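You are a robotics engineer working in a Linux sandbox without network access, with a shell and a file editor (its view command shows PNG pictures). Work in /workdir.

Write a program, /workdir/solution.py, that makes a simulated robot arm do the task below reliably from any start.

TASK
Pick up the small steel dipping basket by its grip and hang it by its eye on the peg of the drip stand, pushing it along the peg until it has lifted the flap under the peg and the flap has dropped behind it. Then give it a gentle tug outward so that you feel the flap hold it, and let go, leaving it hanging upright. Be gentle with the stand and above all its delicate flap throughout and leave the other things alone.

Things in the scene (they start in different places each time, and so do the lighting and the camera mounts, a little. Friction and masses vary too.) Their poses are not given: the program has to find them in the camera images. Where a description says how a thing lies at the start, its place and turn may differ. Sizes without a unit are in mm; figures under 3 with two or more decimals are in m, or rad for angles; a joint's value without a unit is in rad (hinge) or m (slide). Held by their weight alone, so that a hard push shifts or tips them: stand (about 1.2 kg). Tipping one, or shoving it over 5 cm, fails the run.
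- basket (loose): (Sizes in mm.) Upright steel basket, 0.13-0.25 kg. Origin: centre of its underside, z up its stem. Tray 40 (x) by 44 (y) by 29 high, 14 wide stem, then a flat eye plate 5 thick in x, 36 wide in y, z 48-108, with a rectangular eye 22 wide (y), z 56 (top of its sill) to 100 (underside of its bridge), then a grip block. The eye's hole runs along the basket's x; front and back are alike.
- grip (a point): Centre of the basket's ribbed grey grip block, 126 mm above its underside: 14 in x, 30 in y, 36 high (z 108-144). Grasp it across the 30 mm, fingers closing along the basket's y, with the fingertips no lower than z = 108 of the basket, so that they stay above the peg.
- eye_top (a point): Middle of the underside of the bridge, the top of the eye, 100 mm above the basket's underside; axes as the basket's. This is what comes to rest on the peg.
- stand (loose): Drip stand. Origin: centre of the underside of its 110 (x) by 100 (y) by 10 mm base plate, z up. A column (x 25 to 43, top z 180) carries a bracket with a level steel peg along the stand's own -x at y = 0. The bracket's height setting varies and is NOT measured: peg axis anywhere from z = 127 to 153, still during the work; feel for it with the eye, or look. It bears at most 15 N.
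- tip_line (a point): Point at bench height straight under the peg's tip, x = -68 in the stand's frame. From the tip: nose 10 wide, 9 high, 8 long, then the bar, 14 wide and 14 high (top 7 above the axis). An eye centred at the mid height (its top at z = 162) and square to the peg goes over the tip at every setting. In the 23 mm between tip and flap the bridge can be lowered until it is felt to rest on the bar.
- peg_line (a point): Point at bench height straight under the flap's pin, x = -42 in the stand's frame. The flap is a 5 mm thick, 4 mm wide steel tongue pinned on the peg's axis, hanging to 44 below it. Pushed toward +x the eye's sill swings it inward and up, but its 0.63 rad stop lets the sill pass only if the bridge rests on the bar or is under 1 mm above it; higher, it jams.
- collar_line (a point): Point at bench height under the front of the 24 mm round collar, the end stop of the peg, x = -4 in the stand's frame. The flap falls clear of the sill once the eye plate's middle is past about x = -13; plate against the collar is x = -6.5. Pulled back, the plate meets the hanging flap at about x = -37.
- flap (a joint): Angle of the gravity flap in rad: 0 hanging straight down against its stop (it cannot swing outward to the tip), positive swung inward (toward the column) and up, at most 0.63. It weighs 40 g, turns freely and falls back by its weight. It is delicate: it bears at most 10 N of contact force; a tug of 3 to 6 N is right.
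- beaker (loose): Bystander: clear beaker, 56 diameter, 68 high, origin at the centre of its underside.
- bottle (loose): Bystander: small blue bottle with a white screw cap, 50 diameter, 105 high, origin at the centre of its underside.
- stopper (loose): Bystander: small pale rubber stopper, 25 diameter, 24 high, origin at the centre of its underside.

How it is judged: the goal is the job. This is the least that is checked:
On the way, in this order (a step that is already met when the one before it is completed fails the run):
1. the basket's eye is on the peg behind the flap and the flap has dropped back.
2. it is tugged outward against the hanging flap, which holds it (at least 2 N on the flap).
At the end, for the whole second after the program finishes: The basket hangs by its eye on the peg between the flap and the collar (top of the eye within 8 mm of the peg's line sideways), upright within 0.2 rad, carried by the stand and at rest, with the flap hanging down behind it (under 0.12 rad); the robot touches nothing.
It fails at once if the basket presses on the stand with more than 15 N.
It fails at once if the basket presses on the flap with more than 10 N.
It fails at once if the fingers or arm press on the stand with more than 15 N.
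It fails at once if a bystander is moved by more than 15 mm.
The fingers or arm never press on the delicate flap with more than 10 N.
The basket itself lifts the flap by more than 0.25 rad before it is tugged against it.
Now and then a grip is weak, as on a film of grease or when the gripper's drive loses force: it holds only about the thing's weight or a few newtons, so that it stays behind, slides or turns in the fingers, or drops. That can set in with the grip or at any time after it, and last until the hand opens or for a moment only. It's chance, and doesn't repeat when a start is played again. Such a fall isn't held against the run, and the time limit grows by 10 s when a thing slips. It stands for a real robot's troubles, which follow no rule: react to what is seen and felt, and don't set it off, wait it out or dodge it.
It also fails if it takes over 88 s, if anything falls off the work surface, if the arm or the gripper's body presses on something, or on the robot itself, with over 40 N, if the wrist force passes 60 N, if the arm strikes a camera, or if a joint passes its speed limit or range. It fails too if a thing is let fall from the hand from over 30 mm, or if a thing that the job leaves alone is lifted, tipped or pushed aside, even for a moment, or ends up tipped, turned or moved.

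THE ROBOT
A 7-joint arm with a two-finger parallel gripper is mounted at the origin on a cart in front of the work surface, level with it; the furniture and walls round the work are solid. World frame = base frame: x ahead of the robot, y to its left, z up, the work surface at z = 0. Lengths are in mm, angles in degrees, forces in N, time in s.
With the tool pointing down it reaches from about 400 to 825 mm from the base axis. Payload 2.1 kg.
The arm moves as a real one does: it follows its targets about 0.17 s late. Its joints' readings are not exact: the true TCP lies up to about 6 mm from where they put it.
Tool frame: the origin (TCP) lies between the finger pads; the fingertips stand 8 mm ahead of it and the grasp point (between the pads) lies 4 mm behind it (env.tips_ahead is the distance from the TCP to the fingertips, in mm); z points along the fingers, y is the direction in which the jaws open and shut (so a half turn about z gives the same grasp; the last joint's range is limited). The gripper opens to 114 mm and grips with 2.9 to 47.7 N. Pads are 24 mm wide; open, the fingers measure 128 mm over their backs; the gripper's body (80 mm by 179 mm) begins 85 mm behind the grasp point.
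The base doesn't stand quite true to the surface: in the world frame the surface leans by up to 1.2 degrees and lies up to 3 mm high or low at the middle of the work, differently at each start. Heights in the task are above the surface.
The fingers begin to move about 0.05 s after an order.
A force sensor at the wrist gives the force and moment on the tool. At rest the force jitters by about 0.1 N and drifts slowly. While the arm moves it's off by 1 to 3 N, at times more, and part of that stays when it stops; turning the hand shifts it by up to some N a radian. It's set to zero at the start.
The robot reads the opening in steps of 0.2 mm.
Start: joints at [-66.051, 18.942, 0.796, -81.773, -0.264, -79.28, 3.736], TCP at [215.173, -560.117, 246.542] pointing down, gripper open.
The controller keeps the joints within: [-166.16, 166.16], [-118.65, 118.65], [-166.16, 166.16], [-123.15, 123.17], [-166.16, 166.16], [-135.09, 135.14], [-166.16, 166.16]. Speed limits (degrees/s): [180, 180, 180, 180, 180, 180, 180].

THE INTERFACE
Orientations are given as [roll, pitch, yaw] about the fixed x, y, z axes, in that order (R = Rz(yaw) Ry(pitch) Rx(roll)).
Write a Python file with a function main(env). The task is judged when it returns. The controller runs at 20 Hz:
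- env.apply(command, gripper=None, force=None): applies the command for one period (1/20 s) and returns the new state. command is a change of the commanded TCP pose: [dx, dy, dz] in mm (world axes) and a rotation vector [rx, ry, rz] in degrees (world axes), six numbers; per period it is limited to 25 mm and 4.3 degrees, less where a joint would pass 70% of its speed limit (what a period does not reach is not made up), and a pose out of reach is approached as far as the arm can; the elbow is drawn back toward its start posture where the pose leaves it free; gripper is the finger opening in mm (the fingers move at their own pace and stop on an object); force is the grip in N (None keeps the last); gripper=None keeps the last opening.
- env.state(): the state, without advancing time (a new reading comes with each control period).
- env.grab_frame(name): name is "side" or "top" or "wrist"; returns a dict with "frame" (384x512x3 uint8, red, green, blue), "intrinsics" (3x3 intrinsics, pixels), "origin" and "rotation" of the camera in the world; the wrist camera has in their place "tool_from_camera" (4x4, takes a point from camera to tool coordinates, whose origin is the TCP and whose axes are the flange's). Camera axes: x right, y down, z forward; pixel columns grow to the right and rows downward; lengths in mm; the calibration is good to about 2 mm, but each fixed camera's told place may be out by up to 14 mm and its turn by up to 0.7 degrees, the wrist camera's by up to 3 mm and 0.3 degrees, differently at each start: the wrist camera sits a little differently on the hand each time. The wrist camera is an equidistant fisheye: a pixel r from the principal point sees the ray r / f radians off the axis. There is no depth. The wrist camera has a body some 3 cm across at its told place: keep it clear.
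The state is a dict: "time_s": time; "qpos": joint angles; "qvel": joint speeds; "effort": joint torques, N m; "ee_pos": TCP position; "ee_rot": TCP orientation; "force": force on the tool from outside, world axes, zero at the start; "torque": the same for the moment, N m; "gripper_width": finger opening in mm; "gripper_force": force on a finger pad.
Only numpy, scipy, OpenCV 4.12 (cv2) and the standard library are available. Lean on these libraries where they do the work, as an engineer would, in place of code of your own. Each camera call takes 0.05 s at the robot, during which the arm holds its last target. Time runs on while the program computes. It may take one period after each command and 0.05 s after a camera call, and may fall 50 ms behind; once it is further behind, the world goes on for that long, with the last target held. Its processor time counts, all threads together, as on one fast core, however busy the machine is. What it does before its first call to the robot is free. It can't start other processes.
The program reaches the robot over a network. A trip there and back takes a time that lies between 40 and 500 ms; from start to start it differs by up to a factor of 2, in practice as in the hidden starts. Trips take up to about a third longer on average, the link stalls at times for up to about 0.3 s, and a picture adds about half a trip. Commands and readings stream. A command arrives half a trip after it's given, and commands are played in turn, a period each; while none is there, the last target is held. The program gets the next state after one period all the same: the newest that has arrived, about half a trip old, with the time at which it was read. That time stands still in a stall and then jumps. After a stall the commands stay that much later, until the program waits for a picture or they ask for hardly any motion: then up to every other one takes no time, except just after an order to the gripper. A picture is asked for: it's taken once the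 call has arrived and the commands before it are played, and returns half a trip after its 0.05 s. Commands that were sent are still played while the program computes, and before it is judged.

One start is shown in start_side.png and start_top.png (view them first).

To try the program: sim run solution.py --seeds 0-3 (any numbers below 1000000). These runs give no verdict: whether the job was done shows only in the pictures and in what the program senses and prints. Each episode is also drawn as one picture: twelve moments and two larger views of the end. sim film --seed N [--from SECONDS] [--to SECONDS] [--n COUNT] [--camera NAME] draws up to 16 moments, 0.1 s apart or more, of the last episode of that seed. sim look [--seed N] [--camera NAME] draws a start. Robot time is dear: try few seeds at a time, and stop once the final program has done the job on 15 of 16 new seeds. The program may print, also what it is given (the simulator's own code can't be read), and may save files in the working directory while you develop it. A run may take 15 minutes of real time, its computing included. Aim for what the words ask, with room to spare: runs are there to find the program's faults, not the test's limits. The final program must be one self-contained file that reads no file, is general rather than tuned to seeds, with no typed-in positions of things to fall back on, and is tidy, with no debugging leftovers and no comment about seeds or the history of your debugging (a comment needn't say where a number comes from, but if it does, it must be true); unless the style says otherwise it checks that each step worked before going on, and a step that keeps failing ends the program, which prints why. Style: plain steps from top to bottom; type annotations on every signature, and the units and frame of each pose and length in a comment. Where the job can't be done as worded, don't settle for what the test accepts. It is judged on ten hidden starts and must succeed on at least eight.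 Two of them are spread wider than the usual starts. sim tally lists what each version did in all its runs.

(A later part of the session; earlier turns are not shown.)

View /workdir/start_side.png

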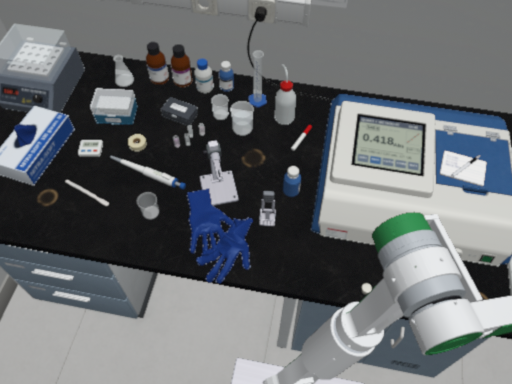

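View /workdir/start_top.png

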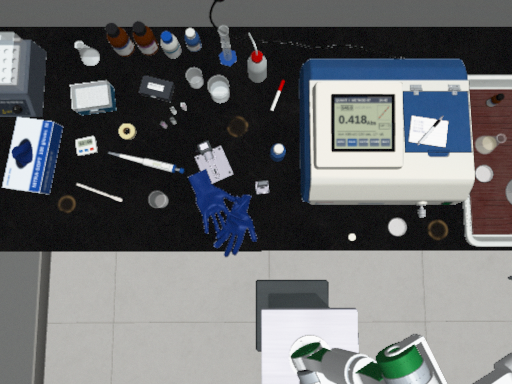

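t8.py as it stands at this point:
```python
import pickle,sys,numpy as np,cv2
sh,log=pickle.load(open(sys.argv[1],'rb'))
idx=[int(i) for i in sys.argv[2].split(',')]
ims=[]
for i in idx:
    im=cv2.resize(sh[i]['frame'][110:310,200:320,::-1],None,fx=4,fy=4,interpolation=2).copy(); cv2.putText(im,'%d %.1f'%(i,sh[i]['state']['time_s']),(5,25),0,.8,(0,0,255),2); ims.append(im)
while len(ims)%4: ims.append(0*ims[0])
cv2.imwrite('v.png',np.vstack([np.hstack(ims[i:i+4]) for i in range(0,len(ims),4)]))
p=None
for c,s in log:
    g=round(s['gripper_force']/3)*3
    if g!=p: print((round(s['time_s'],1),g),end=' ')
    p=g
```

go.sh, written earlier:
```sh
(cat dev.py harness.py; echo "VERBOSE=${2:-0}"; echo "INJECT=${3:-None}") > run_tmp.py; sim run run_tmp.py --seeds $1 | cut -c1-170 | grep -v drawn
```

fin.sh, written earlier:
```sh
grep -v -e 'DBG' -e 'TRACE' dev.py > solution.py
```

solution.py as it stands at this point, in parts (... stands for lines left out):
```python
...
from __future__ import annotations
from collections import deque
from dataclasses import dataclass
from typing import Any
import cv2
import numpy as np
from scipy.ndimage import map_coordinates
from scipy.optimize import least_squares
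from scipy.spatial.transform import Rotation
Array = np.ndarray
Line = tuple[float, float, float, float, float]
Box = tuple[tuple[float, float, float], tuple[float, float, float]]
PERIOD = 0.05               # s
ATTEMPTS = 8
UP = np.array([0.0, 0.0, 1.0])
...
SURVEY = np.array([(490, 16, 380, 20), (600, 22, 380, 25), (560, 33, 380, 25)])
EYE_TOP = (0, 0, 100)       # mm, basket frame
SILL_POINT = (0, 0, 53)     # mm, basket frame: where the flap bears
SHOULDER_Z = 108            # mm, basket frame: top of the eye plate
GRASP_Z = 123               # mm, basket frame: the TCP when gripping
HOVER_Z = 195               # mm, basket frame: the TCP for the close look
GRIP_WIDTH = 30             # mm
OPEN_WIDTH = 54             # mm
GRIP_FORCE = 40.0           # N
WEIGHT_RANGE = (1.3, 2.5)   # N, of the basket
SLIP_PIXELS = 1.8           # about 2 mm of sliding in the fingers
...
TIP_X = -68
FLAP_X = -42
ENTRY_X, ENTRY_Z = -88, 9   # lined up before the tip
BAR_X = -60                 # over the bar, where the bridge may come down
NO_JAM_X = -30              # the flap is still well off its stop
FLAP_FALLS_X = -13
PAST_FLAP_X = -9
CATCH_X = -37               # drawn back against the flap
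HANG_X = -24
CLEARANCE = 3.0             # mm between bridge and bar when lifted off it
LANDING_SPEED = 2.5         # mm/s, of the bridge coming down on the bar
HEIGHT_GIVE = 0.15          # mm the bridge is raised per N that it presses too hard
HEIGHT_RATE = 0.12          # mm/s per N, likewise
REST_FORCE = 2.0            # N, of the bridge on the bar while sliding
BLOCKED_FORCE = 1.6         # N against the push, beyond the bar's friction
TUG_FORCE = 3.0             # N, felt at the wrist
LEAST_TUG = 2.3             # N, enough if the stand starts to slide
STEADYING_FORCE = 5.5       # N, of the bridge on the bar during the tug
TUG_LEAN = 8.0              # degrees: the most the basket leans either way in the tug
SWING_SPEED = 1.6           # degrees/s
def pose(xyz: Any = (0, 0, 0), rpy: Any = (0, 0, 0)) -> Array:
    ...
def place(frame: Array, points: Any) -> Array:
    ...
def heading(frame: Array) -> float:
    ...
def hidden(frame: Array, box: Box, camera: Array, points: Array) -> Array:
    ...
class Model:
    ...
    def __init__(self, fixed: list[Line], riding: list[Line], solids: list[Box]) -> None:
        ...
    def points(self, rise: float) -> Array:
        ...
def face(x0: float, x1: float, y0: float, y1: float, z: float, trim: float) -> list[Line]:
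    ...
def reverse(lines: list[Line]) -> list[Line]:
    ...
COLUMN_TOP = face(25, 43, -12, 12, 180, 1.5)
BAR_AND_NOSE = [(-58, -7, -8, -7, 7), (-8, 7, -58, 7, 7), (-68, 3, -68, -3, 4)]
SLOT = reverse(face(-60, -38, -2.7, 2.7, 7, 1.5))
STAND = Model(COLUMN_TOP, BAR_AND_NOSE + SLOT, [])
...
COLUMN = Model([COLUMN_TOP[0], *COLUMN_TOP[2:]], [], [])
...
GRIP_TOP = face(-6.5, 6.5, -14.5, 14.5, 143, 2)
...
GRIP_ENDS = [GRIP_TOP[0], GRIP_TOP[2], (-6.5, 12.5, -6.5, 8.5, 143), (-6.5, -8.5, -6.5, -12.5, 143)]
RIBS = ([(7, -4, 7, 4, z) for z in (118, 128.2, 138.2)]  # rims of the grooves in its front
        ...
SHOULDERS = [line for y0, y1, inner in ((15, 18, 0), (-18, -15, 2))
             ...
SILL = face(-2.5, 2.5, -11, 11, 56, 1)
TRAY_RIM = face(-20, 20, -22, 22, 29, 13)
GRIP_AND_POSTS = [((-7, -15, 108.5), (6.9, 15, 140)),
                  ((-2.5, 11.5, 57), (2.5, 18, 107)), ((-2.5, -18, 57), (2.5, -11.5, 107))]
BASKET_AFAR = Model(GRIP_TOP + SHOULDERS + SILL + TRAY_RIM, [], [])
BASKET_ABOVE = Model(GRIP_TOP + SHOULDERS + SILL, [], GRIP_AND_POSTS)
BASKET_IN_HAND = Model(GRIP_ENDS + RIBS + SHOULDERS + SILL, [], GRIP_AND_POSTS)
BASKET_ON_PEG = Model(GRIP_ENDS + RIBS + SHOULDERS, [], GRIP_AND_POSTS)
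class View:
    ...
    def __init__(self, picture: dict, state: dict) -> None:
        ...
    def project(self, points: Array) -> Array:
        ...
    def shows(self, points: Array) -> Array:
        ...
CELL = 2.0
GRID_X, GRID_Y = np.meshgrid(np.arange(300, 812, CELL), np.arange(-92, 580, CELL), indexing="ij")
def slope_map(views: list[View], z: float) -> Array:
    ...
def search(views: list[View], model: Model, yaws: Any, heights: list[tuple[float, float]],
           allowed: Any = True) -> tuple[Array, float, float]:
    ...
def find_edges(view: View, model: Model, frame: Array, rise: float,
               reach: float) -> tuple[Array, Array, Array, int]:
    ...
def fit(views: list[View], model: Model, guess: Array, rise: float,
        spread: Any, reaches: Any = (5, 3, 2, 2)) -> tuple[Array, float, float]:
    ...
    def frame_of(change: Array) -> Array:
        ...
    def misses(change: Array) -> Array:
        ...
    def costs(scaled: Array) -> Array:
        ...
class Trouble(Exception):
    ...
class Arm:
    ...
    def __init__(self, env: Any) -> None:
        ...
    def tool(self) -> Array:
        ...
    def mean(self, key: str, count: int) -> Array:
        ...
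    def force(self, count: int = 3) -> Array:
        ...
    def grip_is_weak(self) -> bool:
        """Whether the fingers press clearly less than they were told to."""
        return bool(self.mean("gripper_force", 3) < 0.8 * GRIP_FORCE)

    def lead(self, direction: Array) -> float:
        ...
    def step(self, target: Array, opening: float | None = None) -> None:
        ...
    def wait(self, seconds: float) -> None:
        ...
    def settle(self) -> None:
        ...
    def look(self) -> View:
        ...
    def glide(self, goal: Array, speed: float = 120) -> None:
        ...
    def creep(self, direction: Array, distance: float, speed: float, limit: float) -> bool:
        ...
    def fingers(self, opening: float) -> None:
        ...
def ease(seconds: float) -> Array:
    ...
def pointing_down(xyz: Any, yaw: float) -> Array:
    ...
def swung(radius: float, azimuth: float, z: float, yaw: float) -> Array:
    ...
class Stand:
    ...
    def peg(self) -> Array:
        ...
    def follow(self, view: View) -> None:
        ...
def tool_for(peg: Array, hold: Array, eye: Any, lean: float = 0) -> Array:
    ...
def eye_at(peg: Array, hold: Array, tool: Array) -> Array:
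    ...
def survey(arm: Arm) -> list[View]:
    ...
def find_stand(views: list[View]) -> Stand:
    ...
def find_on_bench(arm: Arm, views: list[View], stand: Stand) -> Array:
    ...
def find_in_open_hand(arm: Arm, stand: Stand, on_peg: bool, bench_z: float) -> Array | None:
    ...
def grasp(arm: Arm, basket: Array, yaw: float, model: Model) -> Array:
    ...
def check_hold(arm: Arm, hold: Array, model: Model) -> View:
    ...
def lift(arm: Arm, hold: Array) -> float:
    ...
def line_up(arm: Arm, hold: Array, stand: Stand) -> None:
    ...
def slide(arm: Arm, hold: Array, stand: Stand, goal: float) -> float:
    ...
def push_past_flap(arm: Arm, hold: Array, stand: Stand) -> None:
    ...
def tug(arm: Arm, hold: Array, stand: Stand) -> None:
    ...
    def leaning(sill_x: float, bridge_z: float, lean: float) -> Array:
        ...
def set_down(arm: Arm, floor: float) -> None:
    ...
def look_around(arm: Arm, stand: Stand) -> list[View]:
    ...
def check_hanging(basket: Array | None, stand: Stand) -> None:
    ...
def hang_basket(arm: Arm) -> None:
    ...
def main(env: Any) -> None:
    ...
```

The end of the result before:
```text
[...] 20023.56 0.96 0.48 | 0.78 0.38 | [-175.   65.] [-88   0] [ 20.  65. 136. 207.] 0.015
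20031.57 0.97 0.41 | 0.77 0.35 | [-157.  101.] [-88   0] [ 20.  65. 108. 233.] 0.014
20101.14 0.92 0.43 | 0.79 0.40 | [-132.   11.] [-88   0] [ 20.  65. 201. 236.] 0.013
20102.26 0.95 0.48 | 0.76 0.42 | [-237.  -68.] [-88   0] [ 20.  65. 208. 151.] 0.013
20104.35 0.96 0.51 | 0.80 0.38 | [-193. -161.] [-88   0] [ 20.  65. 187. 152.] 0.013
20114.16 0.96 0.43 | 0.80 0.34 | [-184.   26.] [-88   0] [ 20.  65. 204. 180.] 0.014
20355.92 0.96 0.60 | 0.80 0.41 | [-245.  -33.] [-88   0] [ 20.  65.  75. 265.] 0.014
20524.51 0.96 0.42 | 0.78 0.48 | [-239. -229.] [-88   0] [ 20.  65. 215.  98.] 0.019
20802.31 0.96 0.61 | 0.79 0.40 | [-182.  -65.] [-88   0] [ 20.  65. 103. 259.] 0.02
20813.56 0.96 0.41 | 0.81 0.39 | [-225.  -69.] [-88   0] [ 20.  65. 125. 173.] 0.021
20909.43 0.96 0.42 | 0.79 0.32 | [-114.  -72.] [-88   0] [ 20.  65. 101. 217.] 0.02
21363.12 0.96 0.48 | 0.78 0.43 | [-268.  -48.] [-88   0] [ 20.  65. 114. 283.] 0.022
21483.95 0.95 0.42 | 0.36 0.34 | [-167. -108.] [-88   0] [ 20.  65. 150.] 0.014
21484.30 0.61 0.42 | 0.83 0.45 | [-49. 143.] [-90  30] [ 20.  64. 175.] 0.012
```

```bash
cd /workdir && sh go.sh 46,61 0; echo ------; sed 's/self.mean("gripper_force", 3) < 0.8 \* GRIP_FORCE/False/' dev.py > dev2.py; (cat dev2.py harness.py; echo VERBOSE=0; echo "INJECT=('tug',60,(0,6))") > run_tmp.py; sim run run_tmp.py --seeds 59 | cut -c1-170; sim tally | tail -2
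```

```text
seed 46: ran (55.98 s, 1.06 s of it while the program computed)
  peaks (forces smoothed over 0.04 s; joint_speed as a share of its limit): {'wrist_N': 5.71, 'joint_speed': 0.21}
  printed:
    DBG bystander [516. 116.] 0.97
    DBG bystander [480. 494.] 0.81
    DBG bench [424.49 154.03  -1.52  -0.34   0.45  25.24] 0.873015873015873
    DBG hold [ 0.05  1.56 23.35 -0.15 -0.06  0.08] 1.0
    DBG check 19.5 1.0 0.13 45.0
    DBG weight [ 0.06  0.03 -2.36]
    DBG way [-215.77  151.1 ] [-110  130] [ 20.    65.    21.85 234.96]
    DBG check 24.5 1.0 0.42 45.0
    DBG lineup [689.97 174.38  -0.27  -0.2   -0.04  38.96] 151.5 0.74 [-88.66  -0.53   9.9 ]
    DBG slid 35.9 False -9.7 -0.8 [-0.34  0.05  1.62]
    DBG check 37.4 0.88 0.37 45.0
    DBG follow [ 0.25  0.53 -0.  ] 1.0
    DBG tare [ 0.38 -0.17 -0.13]
    DBG tug 45.6 3.05 1.0 -40.6 -0.2
    The flap held a pull of 3.1 N.
    DBG straighten [ 0.16  1.59 23.53 -0.13 -0.1   0.01] 0.88
    DBG slid 50.8 False -24.6 0.0 [-0.1  -0.14  1.9 ]
    DBG follow [-1.17  0.47 -0.  ] 1.0
    DBG hanging [-24.01   0.66  -0.07  -0.43  -0.12  -0.08] 0.91
    DBG hanging [-24.12   0.69   0.01  -0.49   0.15  -0.16] 0.91
    DBG hanging [-23.99   0.62   0.29  -0.47   0.02  -0.24] 0.93
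    The basket hangs at rest on the peg, behind the flap.
    d/r_22328.58.pkl
seed 61: ran (53.73 s, 1.3 s of it while the program computed)
  peaks (forces smoothed over 0.04 s; joint_speed as a share of its limit): {'wrist_N': 5.89, 'joint_speed': 0.38}
  printed:
    DBG bystander [666.  64.] 0.96
    DBG bystander [510. 460.] 0.82
    DBG bench [431.3   53.86  -4.78   0.19   0.15 -29.38] 0.8571428571428571
    DBG hold [ 0.33 -0.36 24.13  0.19  0.31  0.09] 1.0
    DBG check 17.9 0.96 0.04 45.0
    DBG weight [-0.09 -0.2  -1.81]
    DBG way [-279.24  -98.97] [-88   0] [ 20.    65.   156.16 152.22]
    DBG check 23.7 1.0 0.18 45.0
    DBG lineup [588.86 305.86  -3.95   0.01  -0.15  38.53] 140.0 0.72 [-88.93   0.19  10.27]
    DBG slid 34.8 False -9.7 0.8 [-0.78 -0.19  2.73]
    DBG check 35.5 0.9 0.34 45.0
    DBG follow [0.07 0.7  0.  ] 1.0
    DBG tare [-0.39 -0.09 -0.12]
    DBG tug 42.9 3.21 -0.4 -39.6 -1.0
    The flap held a pull of 3.2 N.
    DBG straighten [-0.25 -0.37 25.26  0.19  0.16  0.03] 0.9
    DBG slid 48.3 False -24.8 -0.1 [-0.67 -0.17  1.84]
    DBG follow [-0.7   0.62 -0.  ] 1.0
    DBG hanging [-24.84   0.06  -1.01  -0.28  -0.8   -0.18] 1.0
    DBG hanging [-24.77   0.18  -0.96  -0.5   -0.09  -0.1 ] 0.91
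    DBG hanging [-24.82   0.13  -1.17  -0.52  -0.51  -0.24] 1.0
    The basket hangs at rest on the peg, behind the flap.
    d/r_22321.30.pkl
2 run
------
seed 59: ran (92.73 s, 0.64 s of it while the program computed)
  peaks (forces smoothed over 0.04 s; joint_speed as a share of its limit): {'wrist_N': 6.94, 'joint_speed': 0.39}
  printed:
    DBG bystander [714.  84.] 0.95
    DBG bystander [716.  74.] 0.36
    DBG bench [534.41 174.98   4.09  -0.01   1.58  83.17] 0.8412698412698413
    DBG hold [-0.37  0.32 23.83  0.   -1.22  0.14] 1.0
    DBG check 20.6 1.0 0.3 45.0
    DBG weight [ 0.17 -0.02 -1.57]
    DBG way [-166.05 -110.82] [-88   0] [ 20.    65.   148.02]
    DBG check 25.4 1.0 2.7 45.0
    At 25.4 s the basket has slipped in the fingers; setting it down.
    DBG bench open [ 0.2   0.46 -5.01 -0.5   0.73 -0.78] 0.7741935483870968
    DBG hold [-0.76 -0.05 24.04 -0.49 -0.24 -0.7 ] 0.79
    DBG check 36.0 0.88 0.13 45.0
    DBG weight [ 0.04 -0.18 -1.47]
    DBG way [-87.98   1.77] [-88   0] [ 19.98  64.98 237.02]
    DBG check 38.2 1.0 0.2 45.0
    DBG lineup [620.26 359.06  -0.67   0.17   0.13  31.38] 129.9 0.91 [-89.27   0.72   9.44]
    DBG slid 50.2 False -9.8 0.3 [-0.33  0.23  1.89]
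    DBG check 50.9 1.0 0.34 45.0
    DBG follow [ 0.52  0.55 -0.  ] 0.9615384615384616
    DBG tare [ 0.12 -0.04 -0.58]
    inject 54.2333
    DBG tug 62.5 1.68 6.1 -47.1 -0.1
    DBG check 64.7 1.0 3.6 6.0
    At 64.7 s the basket has slipped in the fingers; setting it down.
    DBG straighten [ 2.59 -0.09 22.58 -0.52  5.87 -0.65] 1.0
    DBG follow [ 1.42  0.49 -0.02] 0.9615384615384616
    DBG hanging [-28.31  -0.69  -0.03  -0.76  -1.8   -0.53] 1.0
    DBG hanging [-28.35  -0.68   0.02  -0.6   -1.44  -0.53] 1.0
    DBG hanging [-28.37  -0.65   0.02  -0.72  -1.4   -0.57] 1.0
    DBG hold [-0.78 -0.1  23.62  0.   -1.34  0.13] 1.0
    DBG tare [-0.17  0.08 -0.44]
    DBG tug 81.5 3.14 3.8 -43.9 0.9
    The flap held a pull of 3.1 N.
    DBG straighten [ 0.63 -0.1  24.71 -0.    0.73  0.14] 1.0
    d/r_22482.70.pkl
    DBG slid 86.8 False -24.7 0.1 [-0.75 -0.2   3.  ]
    DBG follow [ 0.76  0.24 -0.01] 1.0
    DBG hanging [-24.18  -0.63  -0.17  -0.58   1.06  -0.27] 1.0
    DBG hanging [-24.21  -0.67  -0.2   -0.37   1.17  -0.46] 1.0
    DBG hanging [-24.19  -0.57  -0.07  -0.54   0.41  -0.3 ] 1.0
    The basket hangs at rest on the peg, behind the flap.
    d/r_22490.39.pkl
seed 59 drawn, picture: /workdir/pics/film_66_59.png
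1 run
version 22, run_tmp.py: 2 runs, on seeds 46,61; peak wrist force 6 N, highest fall 0 mm, largest shift of a thing to be left alone 0 mm
version 23, run_tmp.py: 1 runs, on seeds 59; peak wrist force 7 N, highest fall 0 mm, largest shift of a thing to be left alone 0 mm
```

```bash
cd /workdir && python3 t8.py d/r_22490.39.pkl 4,5,6,8,9,10; python3 - <<'E'
import pickle,numpy as np
shots,log=pickle.load(open('/workdir/d/r_22490.39.pkl','rb'))
for c,s in log:
    if 20<s['time_s']<27 and int(s['time_s']*20)%5==0: print(round(s['time_s'],2),np.round(s['ee_pos'],1),np.round(s['force'],1),s['gripper_width'],round(s['gripper_force'],1))
E
```

View /workdir/v.png

```text
(0.0, 0) (18.5, 45) (24.4, 24) (24.5, 9) (24.6, 45) (31.0, 0) (33.9, 45) (54.5, 6) (67.7, 45) (67.8, 0) (71.3, 45) (71.5, 33) (71.6, 6) (72.8, 45) (87.1, 0) 20.04 [534.8 178.4 137.1] [-8.  -7.  -1.3] 29.784000000000002 45.0
20.29 [534.8 178.3 138.7] [-7.7 -6.7 -1.5] 29.784000000000002 45.0
20.53 [534.9 178.2 139. ] [-7.4 -6.7 -1.6] 29.784000000000002 45.0
21.0 [534.9 178.3 139.1] [-7.3 -6.9 -1.6] 29.784000000000002 45.0
21.25 [534.9 178.3 139.1] [-7.5 -6.7 -1.4] 29.784000000000002 45.0
21.5 [534.8 178.3 139.9] [-7.4 -6.4 -1.7] 29.784000000000002 45.0
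21.75 [534.8 178.2 144.4] [-8.8 -5.7 -0.3] 29.784000000000002 45.0
22.0 [534.5 178.1 152. ] [-7.  -5.3 -0.8] 29.784000000000002 45.0
22.25 [533.2 177.6 159.2] [-7.6 -2.8 -1. ] 29.784000000000002 45.0
22.5 [533.2 177.7 162.5] [-7.4 -2.1 -1.4] 29.784000000000002 45.0
22.75 [534.2 178.8 163.2] [-8.  -2.5 -1.1] 29.784000000000002 45.0
23.0 [535.8 186.  165. ] [-7.4 -2.5 -2. ] 29.784000000000002 45.0
23.5 [538.9 234.3 166. ] [-7.7 -3.3 -2.8] 29.784000000000002 45.0
23.75 [540.9 266.1 167.3] [-7.6 -1.9 -0.6] 29.784000000000002 45.0
24.01 [542.7 293.2 168.6] [-7.8 -2.6 -1.7] 29.784000000000002 45.0
24.25 [543.7 308.1 169.4] [-7.5 -2.7 -1.5] 29.784000000000002 45.0
24.5 [544.1 312.7 169.7] [-7.5 -2.3 -1.2] 29.988 10.5
25.01 [543.9 313.9 169.5] [-7.8 -2.4 -1.6] 29.784000000000002 45.0
25.25 [544.3 313.6 169.4] [-7.6 -2.4 -1.5] 29.784000000000002 45.0
26.0 [544.6 313.7 169.7] [-8.3 -2.7 -1.6] 29.784000000000002 45.0
26.25 [544.3 313.4 167.7] [-7.8 -2.5 -0.7] 29.784000000000002 45.0
26.5 [544.4 313.5 164.3] [-7.6 -1.9 -2.1] 29.784000000000002 45.0
26.75 [544.1 313.4 157.9] [-7.9 -2.8 -1.8] 29.784000000000002 45.0
```

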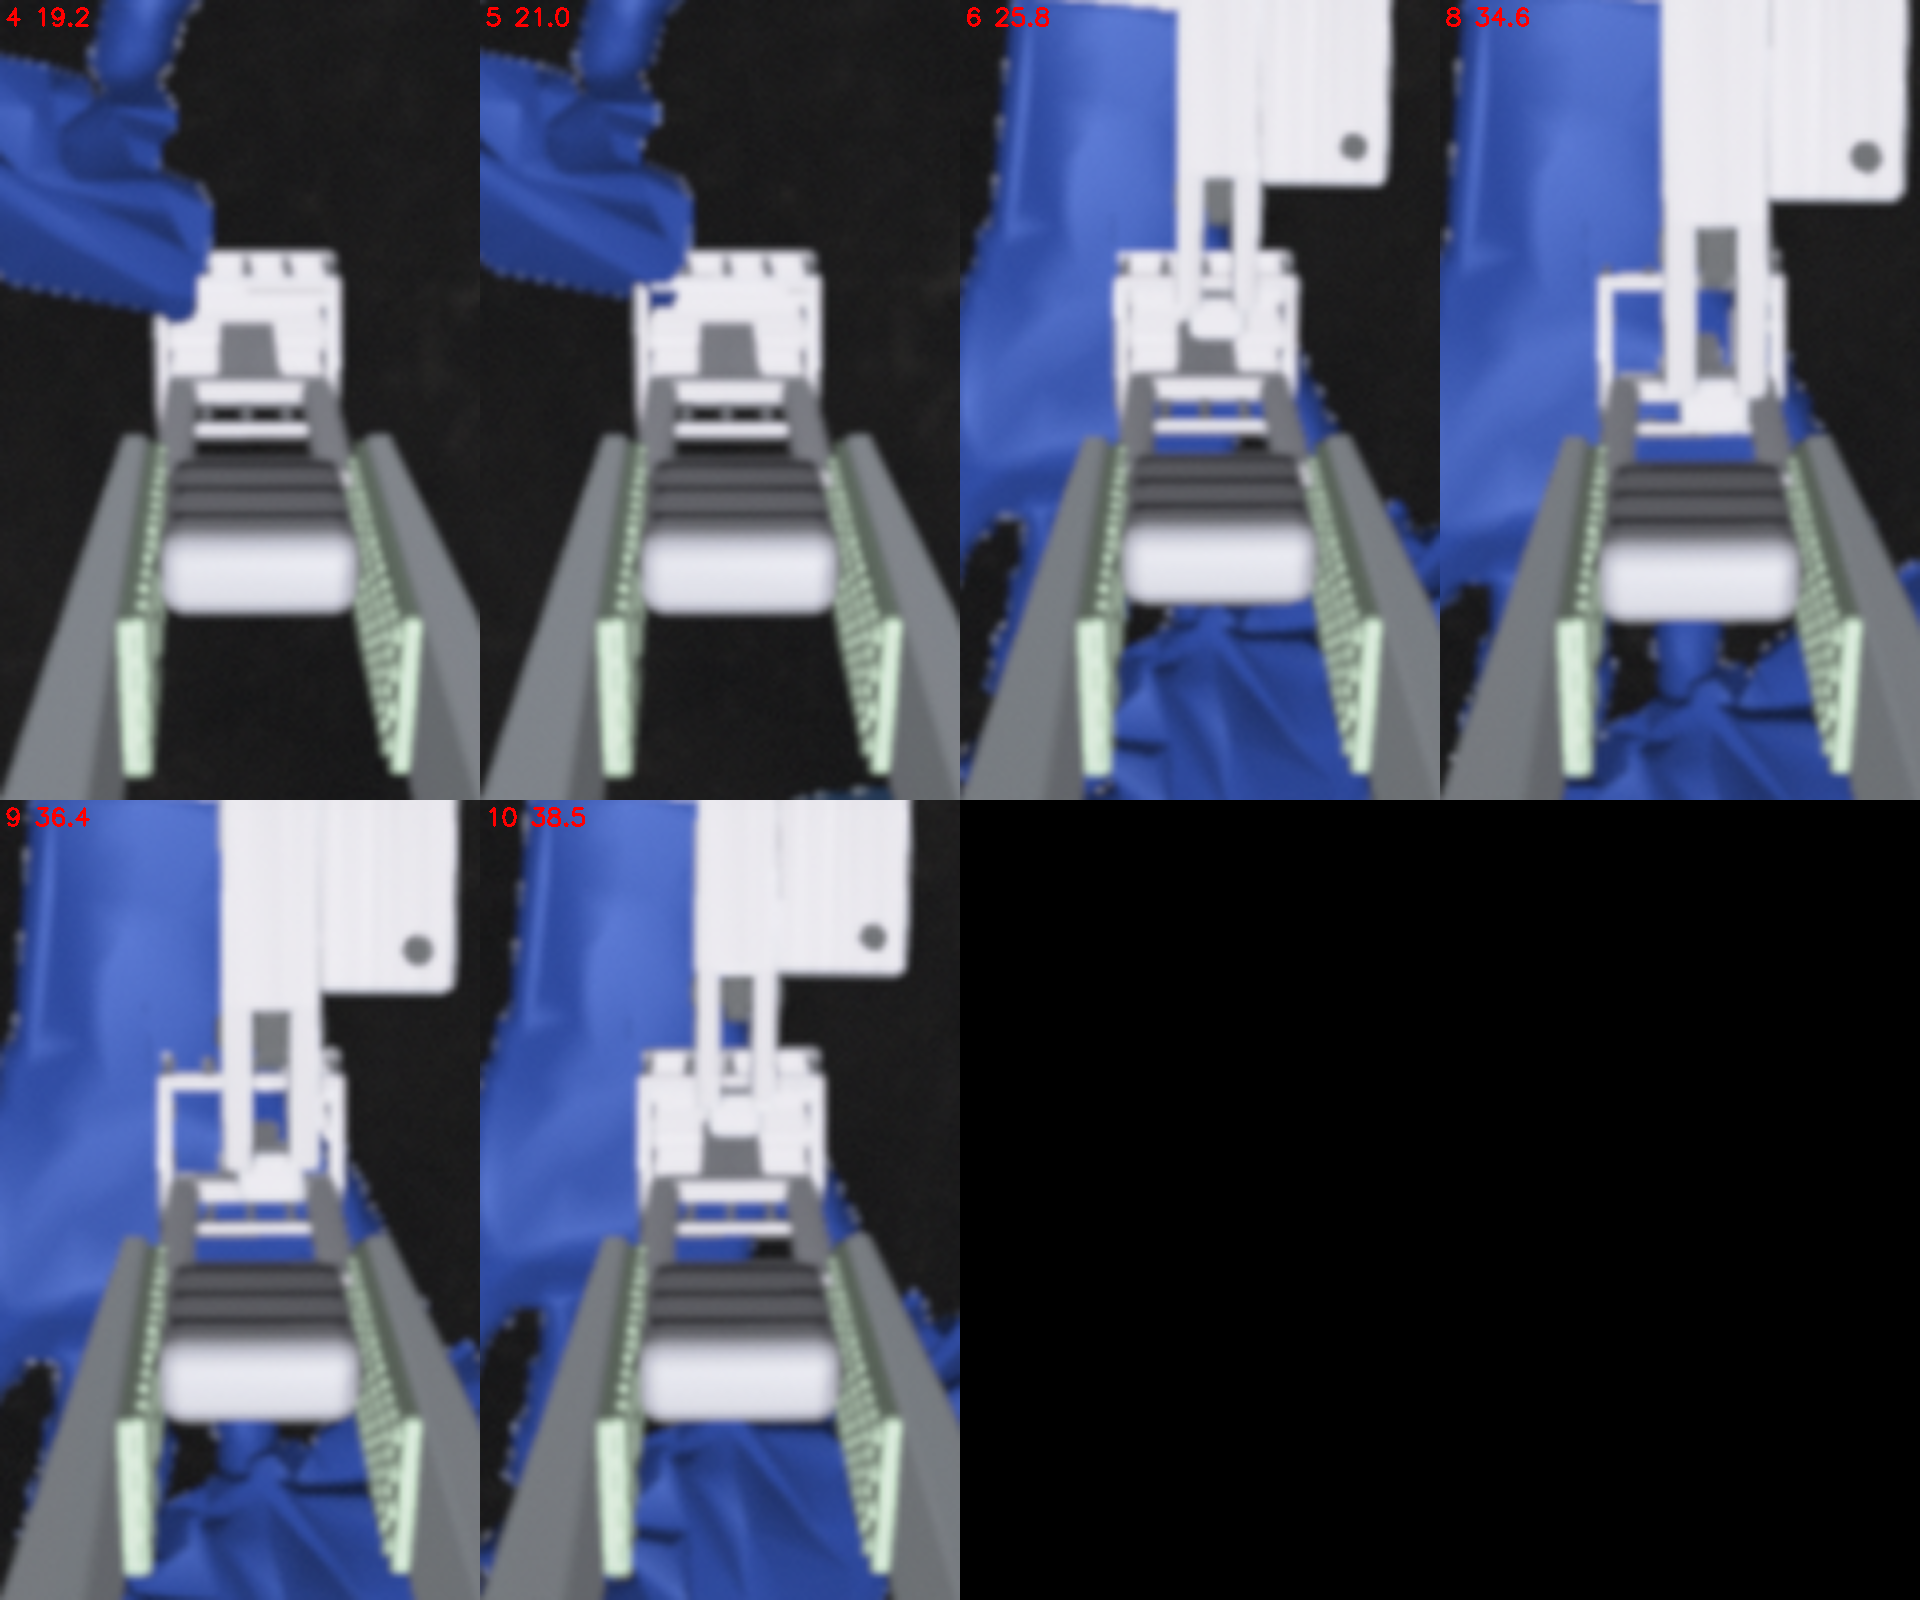

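```bash
cd /workdir && sh fin.sh && python3 - <<'E'
import ast,re
src=open('solution.py').read(); t=ast.parse(src)
names=[n.name for n in ast.walk(t) if isinstance(n,(ast.FunctionDef,ast.ClassDef))]
names+=[x.id for n in t.body if isinstance(n,ast.Assign) for x in ast.walk(n) if isinstance(x,ast.Name) and isinstance(x.ctx,ast.Store)]
print('unused',[n for n in set(names) if len(re.findall(r'\b'+n+r'\b',src))<2])
for f in ast.walk(t):
    if isinstance(f,ast.FunctionDef):
        if f.returns is None or any(a.annotation is None and a.arg!='self' for a in f.args.args): print('annot',f.name)
        st={x.id for x in ast.walk(f) if isinstance(x,ast.Name) and isinstance(x.ctx,ast.Store)}|{a.arg for a in f.args.args}
        ld={x.id for x in ast.walk(f) if isinstance(x,ast.Name) and isinstance(x.ctx,ast.Load)}
        if st-ld-{'_','self'}: print('unused local',f.name,st-ld)
print(len(src.splitlines()),max(map(len,src.splitlines())),re.findall('DBG|TRACE|VERBOSE|seed',src))
E
sim run solution.py --seeds 200-207 | cut -c1-170 | grep -v drawn
```

```text
unused ['main']
909 102 []
seed 200: ran (63.44 s, 0.78 s of it while the program computed)
  peaks (forces smoothed over 0.04 s; joint_speed as a share of its limit): {'wrist_N': 5.34, 'joint_speed': 0.37}
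  printed:
    At 19.8 s the basket has slipped in the fingers; setting it down.
    The flap held a pull of 3.2 N.
    The basket hangs at rest on the peg, behind the flap.
seed 201: ran (55.05 s, 0.9 s of it while the program computed)
  peaks (forces smoothed over 0.04 s; joint_speed as a share of its limit): {'wrist_N': 5.77, 'joint_speed': 0.4}
  printed:
    The flap held a pull of 3.2 N.
    The basket hangs at rest on the peg, behind the flap.
seed 202: ran (55.45 s, 0.91 s of it while the program computed)
  peaks (forces smoothed over 0.04 s; joint_speed as a share of its limit): {'wrist_N': 5.72, 'joint_speed': 0.39}
  printed:
    The flap held a pull of 3.0 N.
    The basket hangs at rest on the peg, behind the flap.
seed 203: ran (54.16 s, 0.88 s of it while the program computed)
  peaks (forces smoothed over 0.04 s; joint_speed as a share of its limit): {'wrist_N': 5.67, 'joint_speed': 0.19}
  printed:
    The flap held a pull of 3.1 N.
    The basket hangs at rest on the peg, behind the flap.
seed 204: ran (55.97 s, 0.81 s of it while the program computed)
  peaks (forces smoothed over 0.04 s; joint_speed as a share of its limit): {'wrist_N': 5.15, 'joint_speed': 0.4}
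  printed:
    The flap held a pull of 3.1 N.
    The basket hangs at rest on the peg, behind the flap.
seed 205: ran (52.67 s, 0.87 s of it while the program computed)
  peaks (forces smoothed over 0.04 s; joint_speed as a share of its limit): {'wrist_N': 5.18, 'joint_speed': 0.2}
  printed:
    The flap held a pull of 3.1 N.
    The basket hangs at rest on the peg, behind the flap.
seed 206: ran (54.25 s, 0.92 s of it while the program computed)
  peaks (forces smoothed over 0.04 s; joint_speed as a share of its limit): {'wrist_N': 5.18, 'joint_speed': 0.38}
  printed:
    The flap held a pull of 3.0 N.
    The basket hangs at rest on the peg, behind the flap.
seed 207: ran (54.2 s, 0.76 s of it while the program computed)
  peaks (forces smoothed over 0.04 s; joint_speed as a share of its limit): {'wrist_N': 5.95, 'joint_speed': 0.2}
  printed:
    The flap held a pull of 3.1 N.
    The basket hangs at rest on the peg, behind the flap.
8 run
```

```bash
cd /workdir && sim run solution.py --seeds 208-215 | cut -c1-170 | grep -v drawn; sim tally | tail -1; python3 - <<'E'
import cv2,glob,numpy as np
t=[]
for s in range(200,216):
    im=cv2.imread(sorted(glob.glob(f'/workdir/pics/film_*_{s}.png'))[-1])
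    c=cv2.resize(im[815:975,225:385],None,fx=2.5,fy=2.5,interpolation=cv2.INTER_CUBIC)
    cv2.putText(c,str(s),(5,22),0,0.8,(0,0,255),2); t.append(c)
cv2.imwrite('/workdir/v.png',np.vstack([np.hstack(t[i:i+4]) for i in range(0,16,4)]))
E
```

View /workdir/v.png

```text
seed 208: ran (65.43 s, 1.07 s of it while the program computed)
  peaks (forces smoothed over 0.04 s; joint_speed as a share of its limit): {'wrist_N': 5.22, 'joint_speed': 0.49}
  printed:
    At 19.3 s the grip has lost its force; setting it down.
    The flap held a pull of 3.2 N.
    The basket hangs at rest on the peg, behind the flap.
seed 209: ran (57.02 s, 0.95 s of it while the program computed)
  peaks (forces smoothed over 0.04 s; joint_speed as a share of its limit): {'wrist_N': 5.5, 'joint_speed': 0.2}
  printed:
    The flap held a pull of 3.2 N.
    The basket hangs at rest on the peg, behind the flap.
seed 210: ran (57.37 s, 0.86 s of it while the program computed)
  peaks (forces smoothed over 0.04 s; joint_speed as a share of its limit): {'wrist_N': 5.85, 'joint_speed': 0.36}
  printed:
    The flap held a pull of 3.1 N.
    The basket hangs at rest on the peg, behind the flap.
seed 211: ran (74.85 s, 1.25 s of it while the program computed)
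  peaks (forces smoothed over 0.04 s; joint_speed as a share of its limit): {'wrist_N': 5.77, 'joint_speed': 0.24}
  printed:
    At 48.0 s the grip gave way in the tug; setting it down.
    The flap held a pull of 3.0 N.
    The basket hangs at rest on the peg, behind the flap.
seed 212: ran (62.15 s, 0.84 s of it while the program computed)
  peaks (forces smoothed over 0.04 s; joint_speed as a share of its limit): {'wrist_N': 6.96, 'joint_speed': 0.38}
  printed:
    At 20.4 s the basket has slipped in the fingers; setting it down.
    The flap held a pull of 3.1 N.
    The basket hangs at rest on the peg, behind the flap.
seed 213: ran (57.96 s, 0.88 s of it while the program computed)
  peaks (forces smoothed over 0.04 s; joint_speed as a share of its limit): {'wrist_N': 6.05, 'joint_speed': 0.37}
  printed:
    The flap held a pull of 3.2 N.
    The basket hangs at rest on the peg, behind the flap.
seed 214: ran (51.08 s, 1.33 s of it while the program computed)
  peaks (forces smoothed over 0.04 s; joint_speed as a share of its limit): {'wrist_N': 5.81, 'joint_speed': 0.45}
  printed:
    The flap held a pull of 3.1 N.
    The basket hangs at rest on the peg, behind the flap.
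seed 215: ran (67.0 s, 0.88 s of it while the program computed)
  peaks (forces smoothed over 0.04 s; joint_speed as a share of its limit): {'wrist_N': 5.66, 'joint_speed': 0.41}
  printed:
    The flap held a pull of 3.0 N.
    The basket is swinging; gripping it again to still it.
    The basket hangs at rest on the peg, behind the flap.
8 run
version 24, solution.py as it stands: 16 runs, on seeds 200-215; peak wrist force 7 N, highest fall 0 mm, largest shift of a thing to be left alone 0 mm
```

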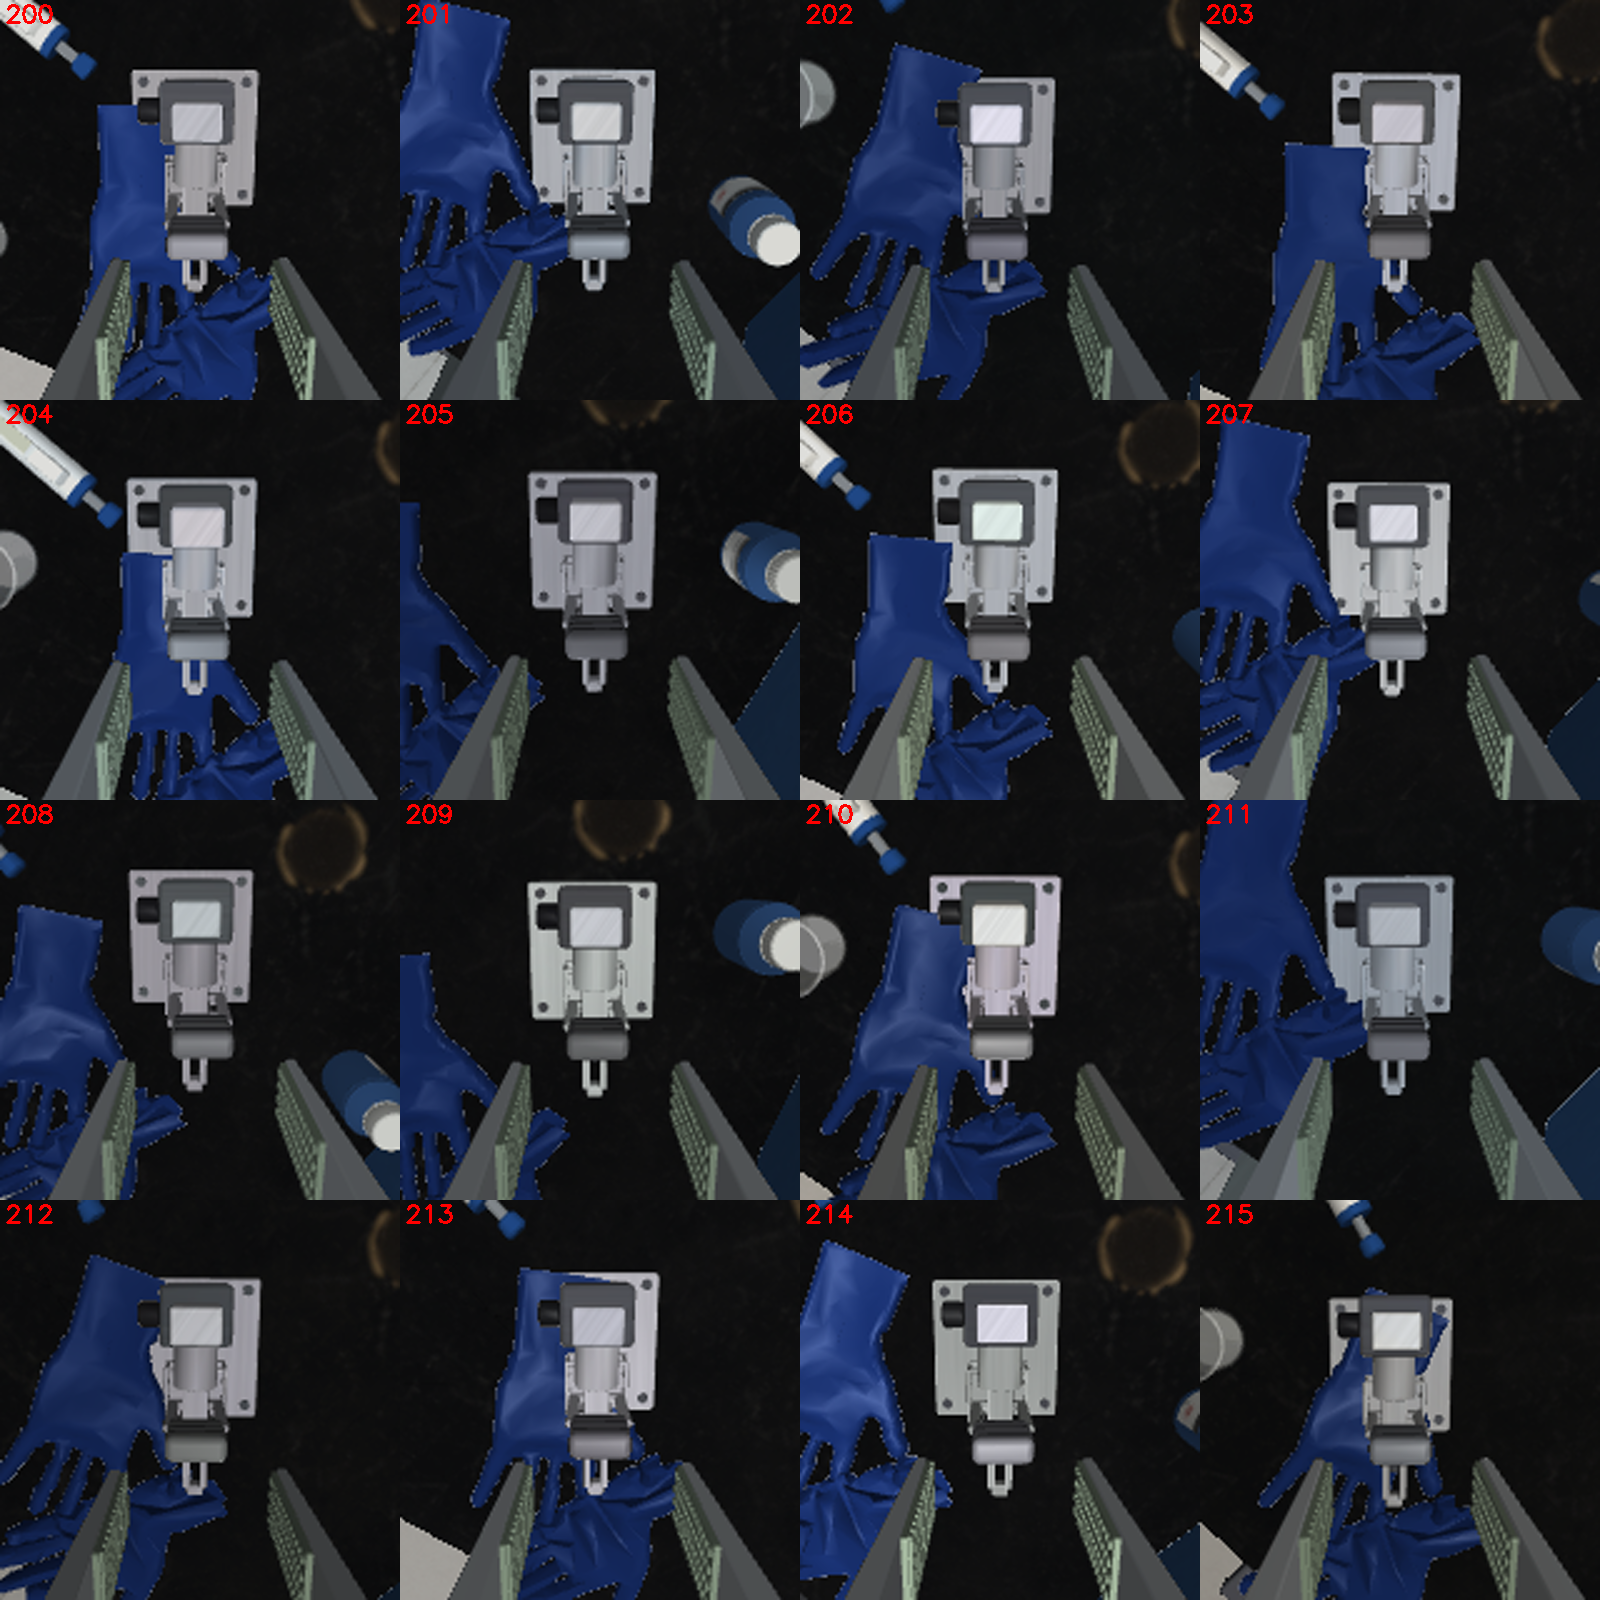

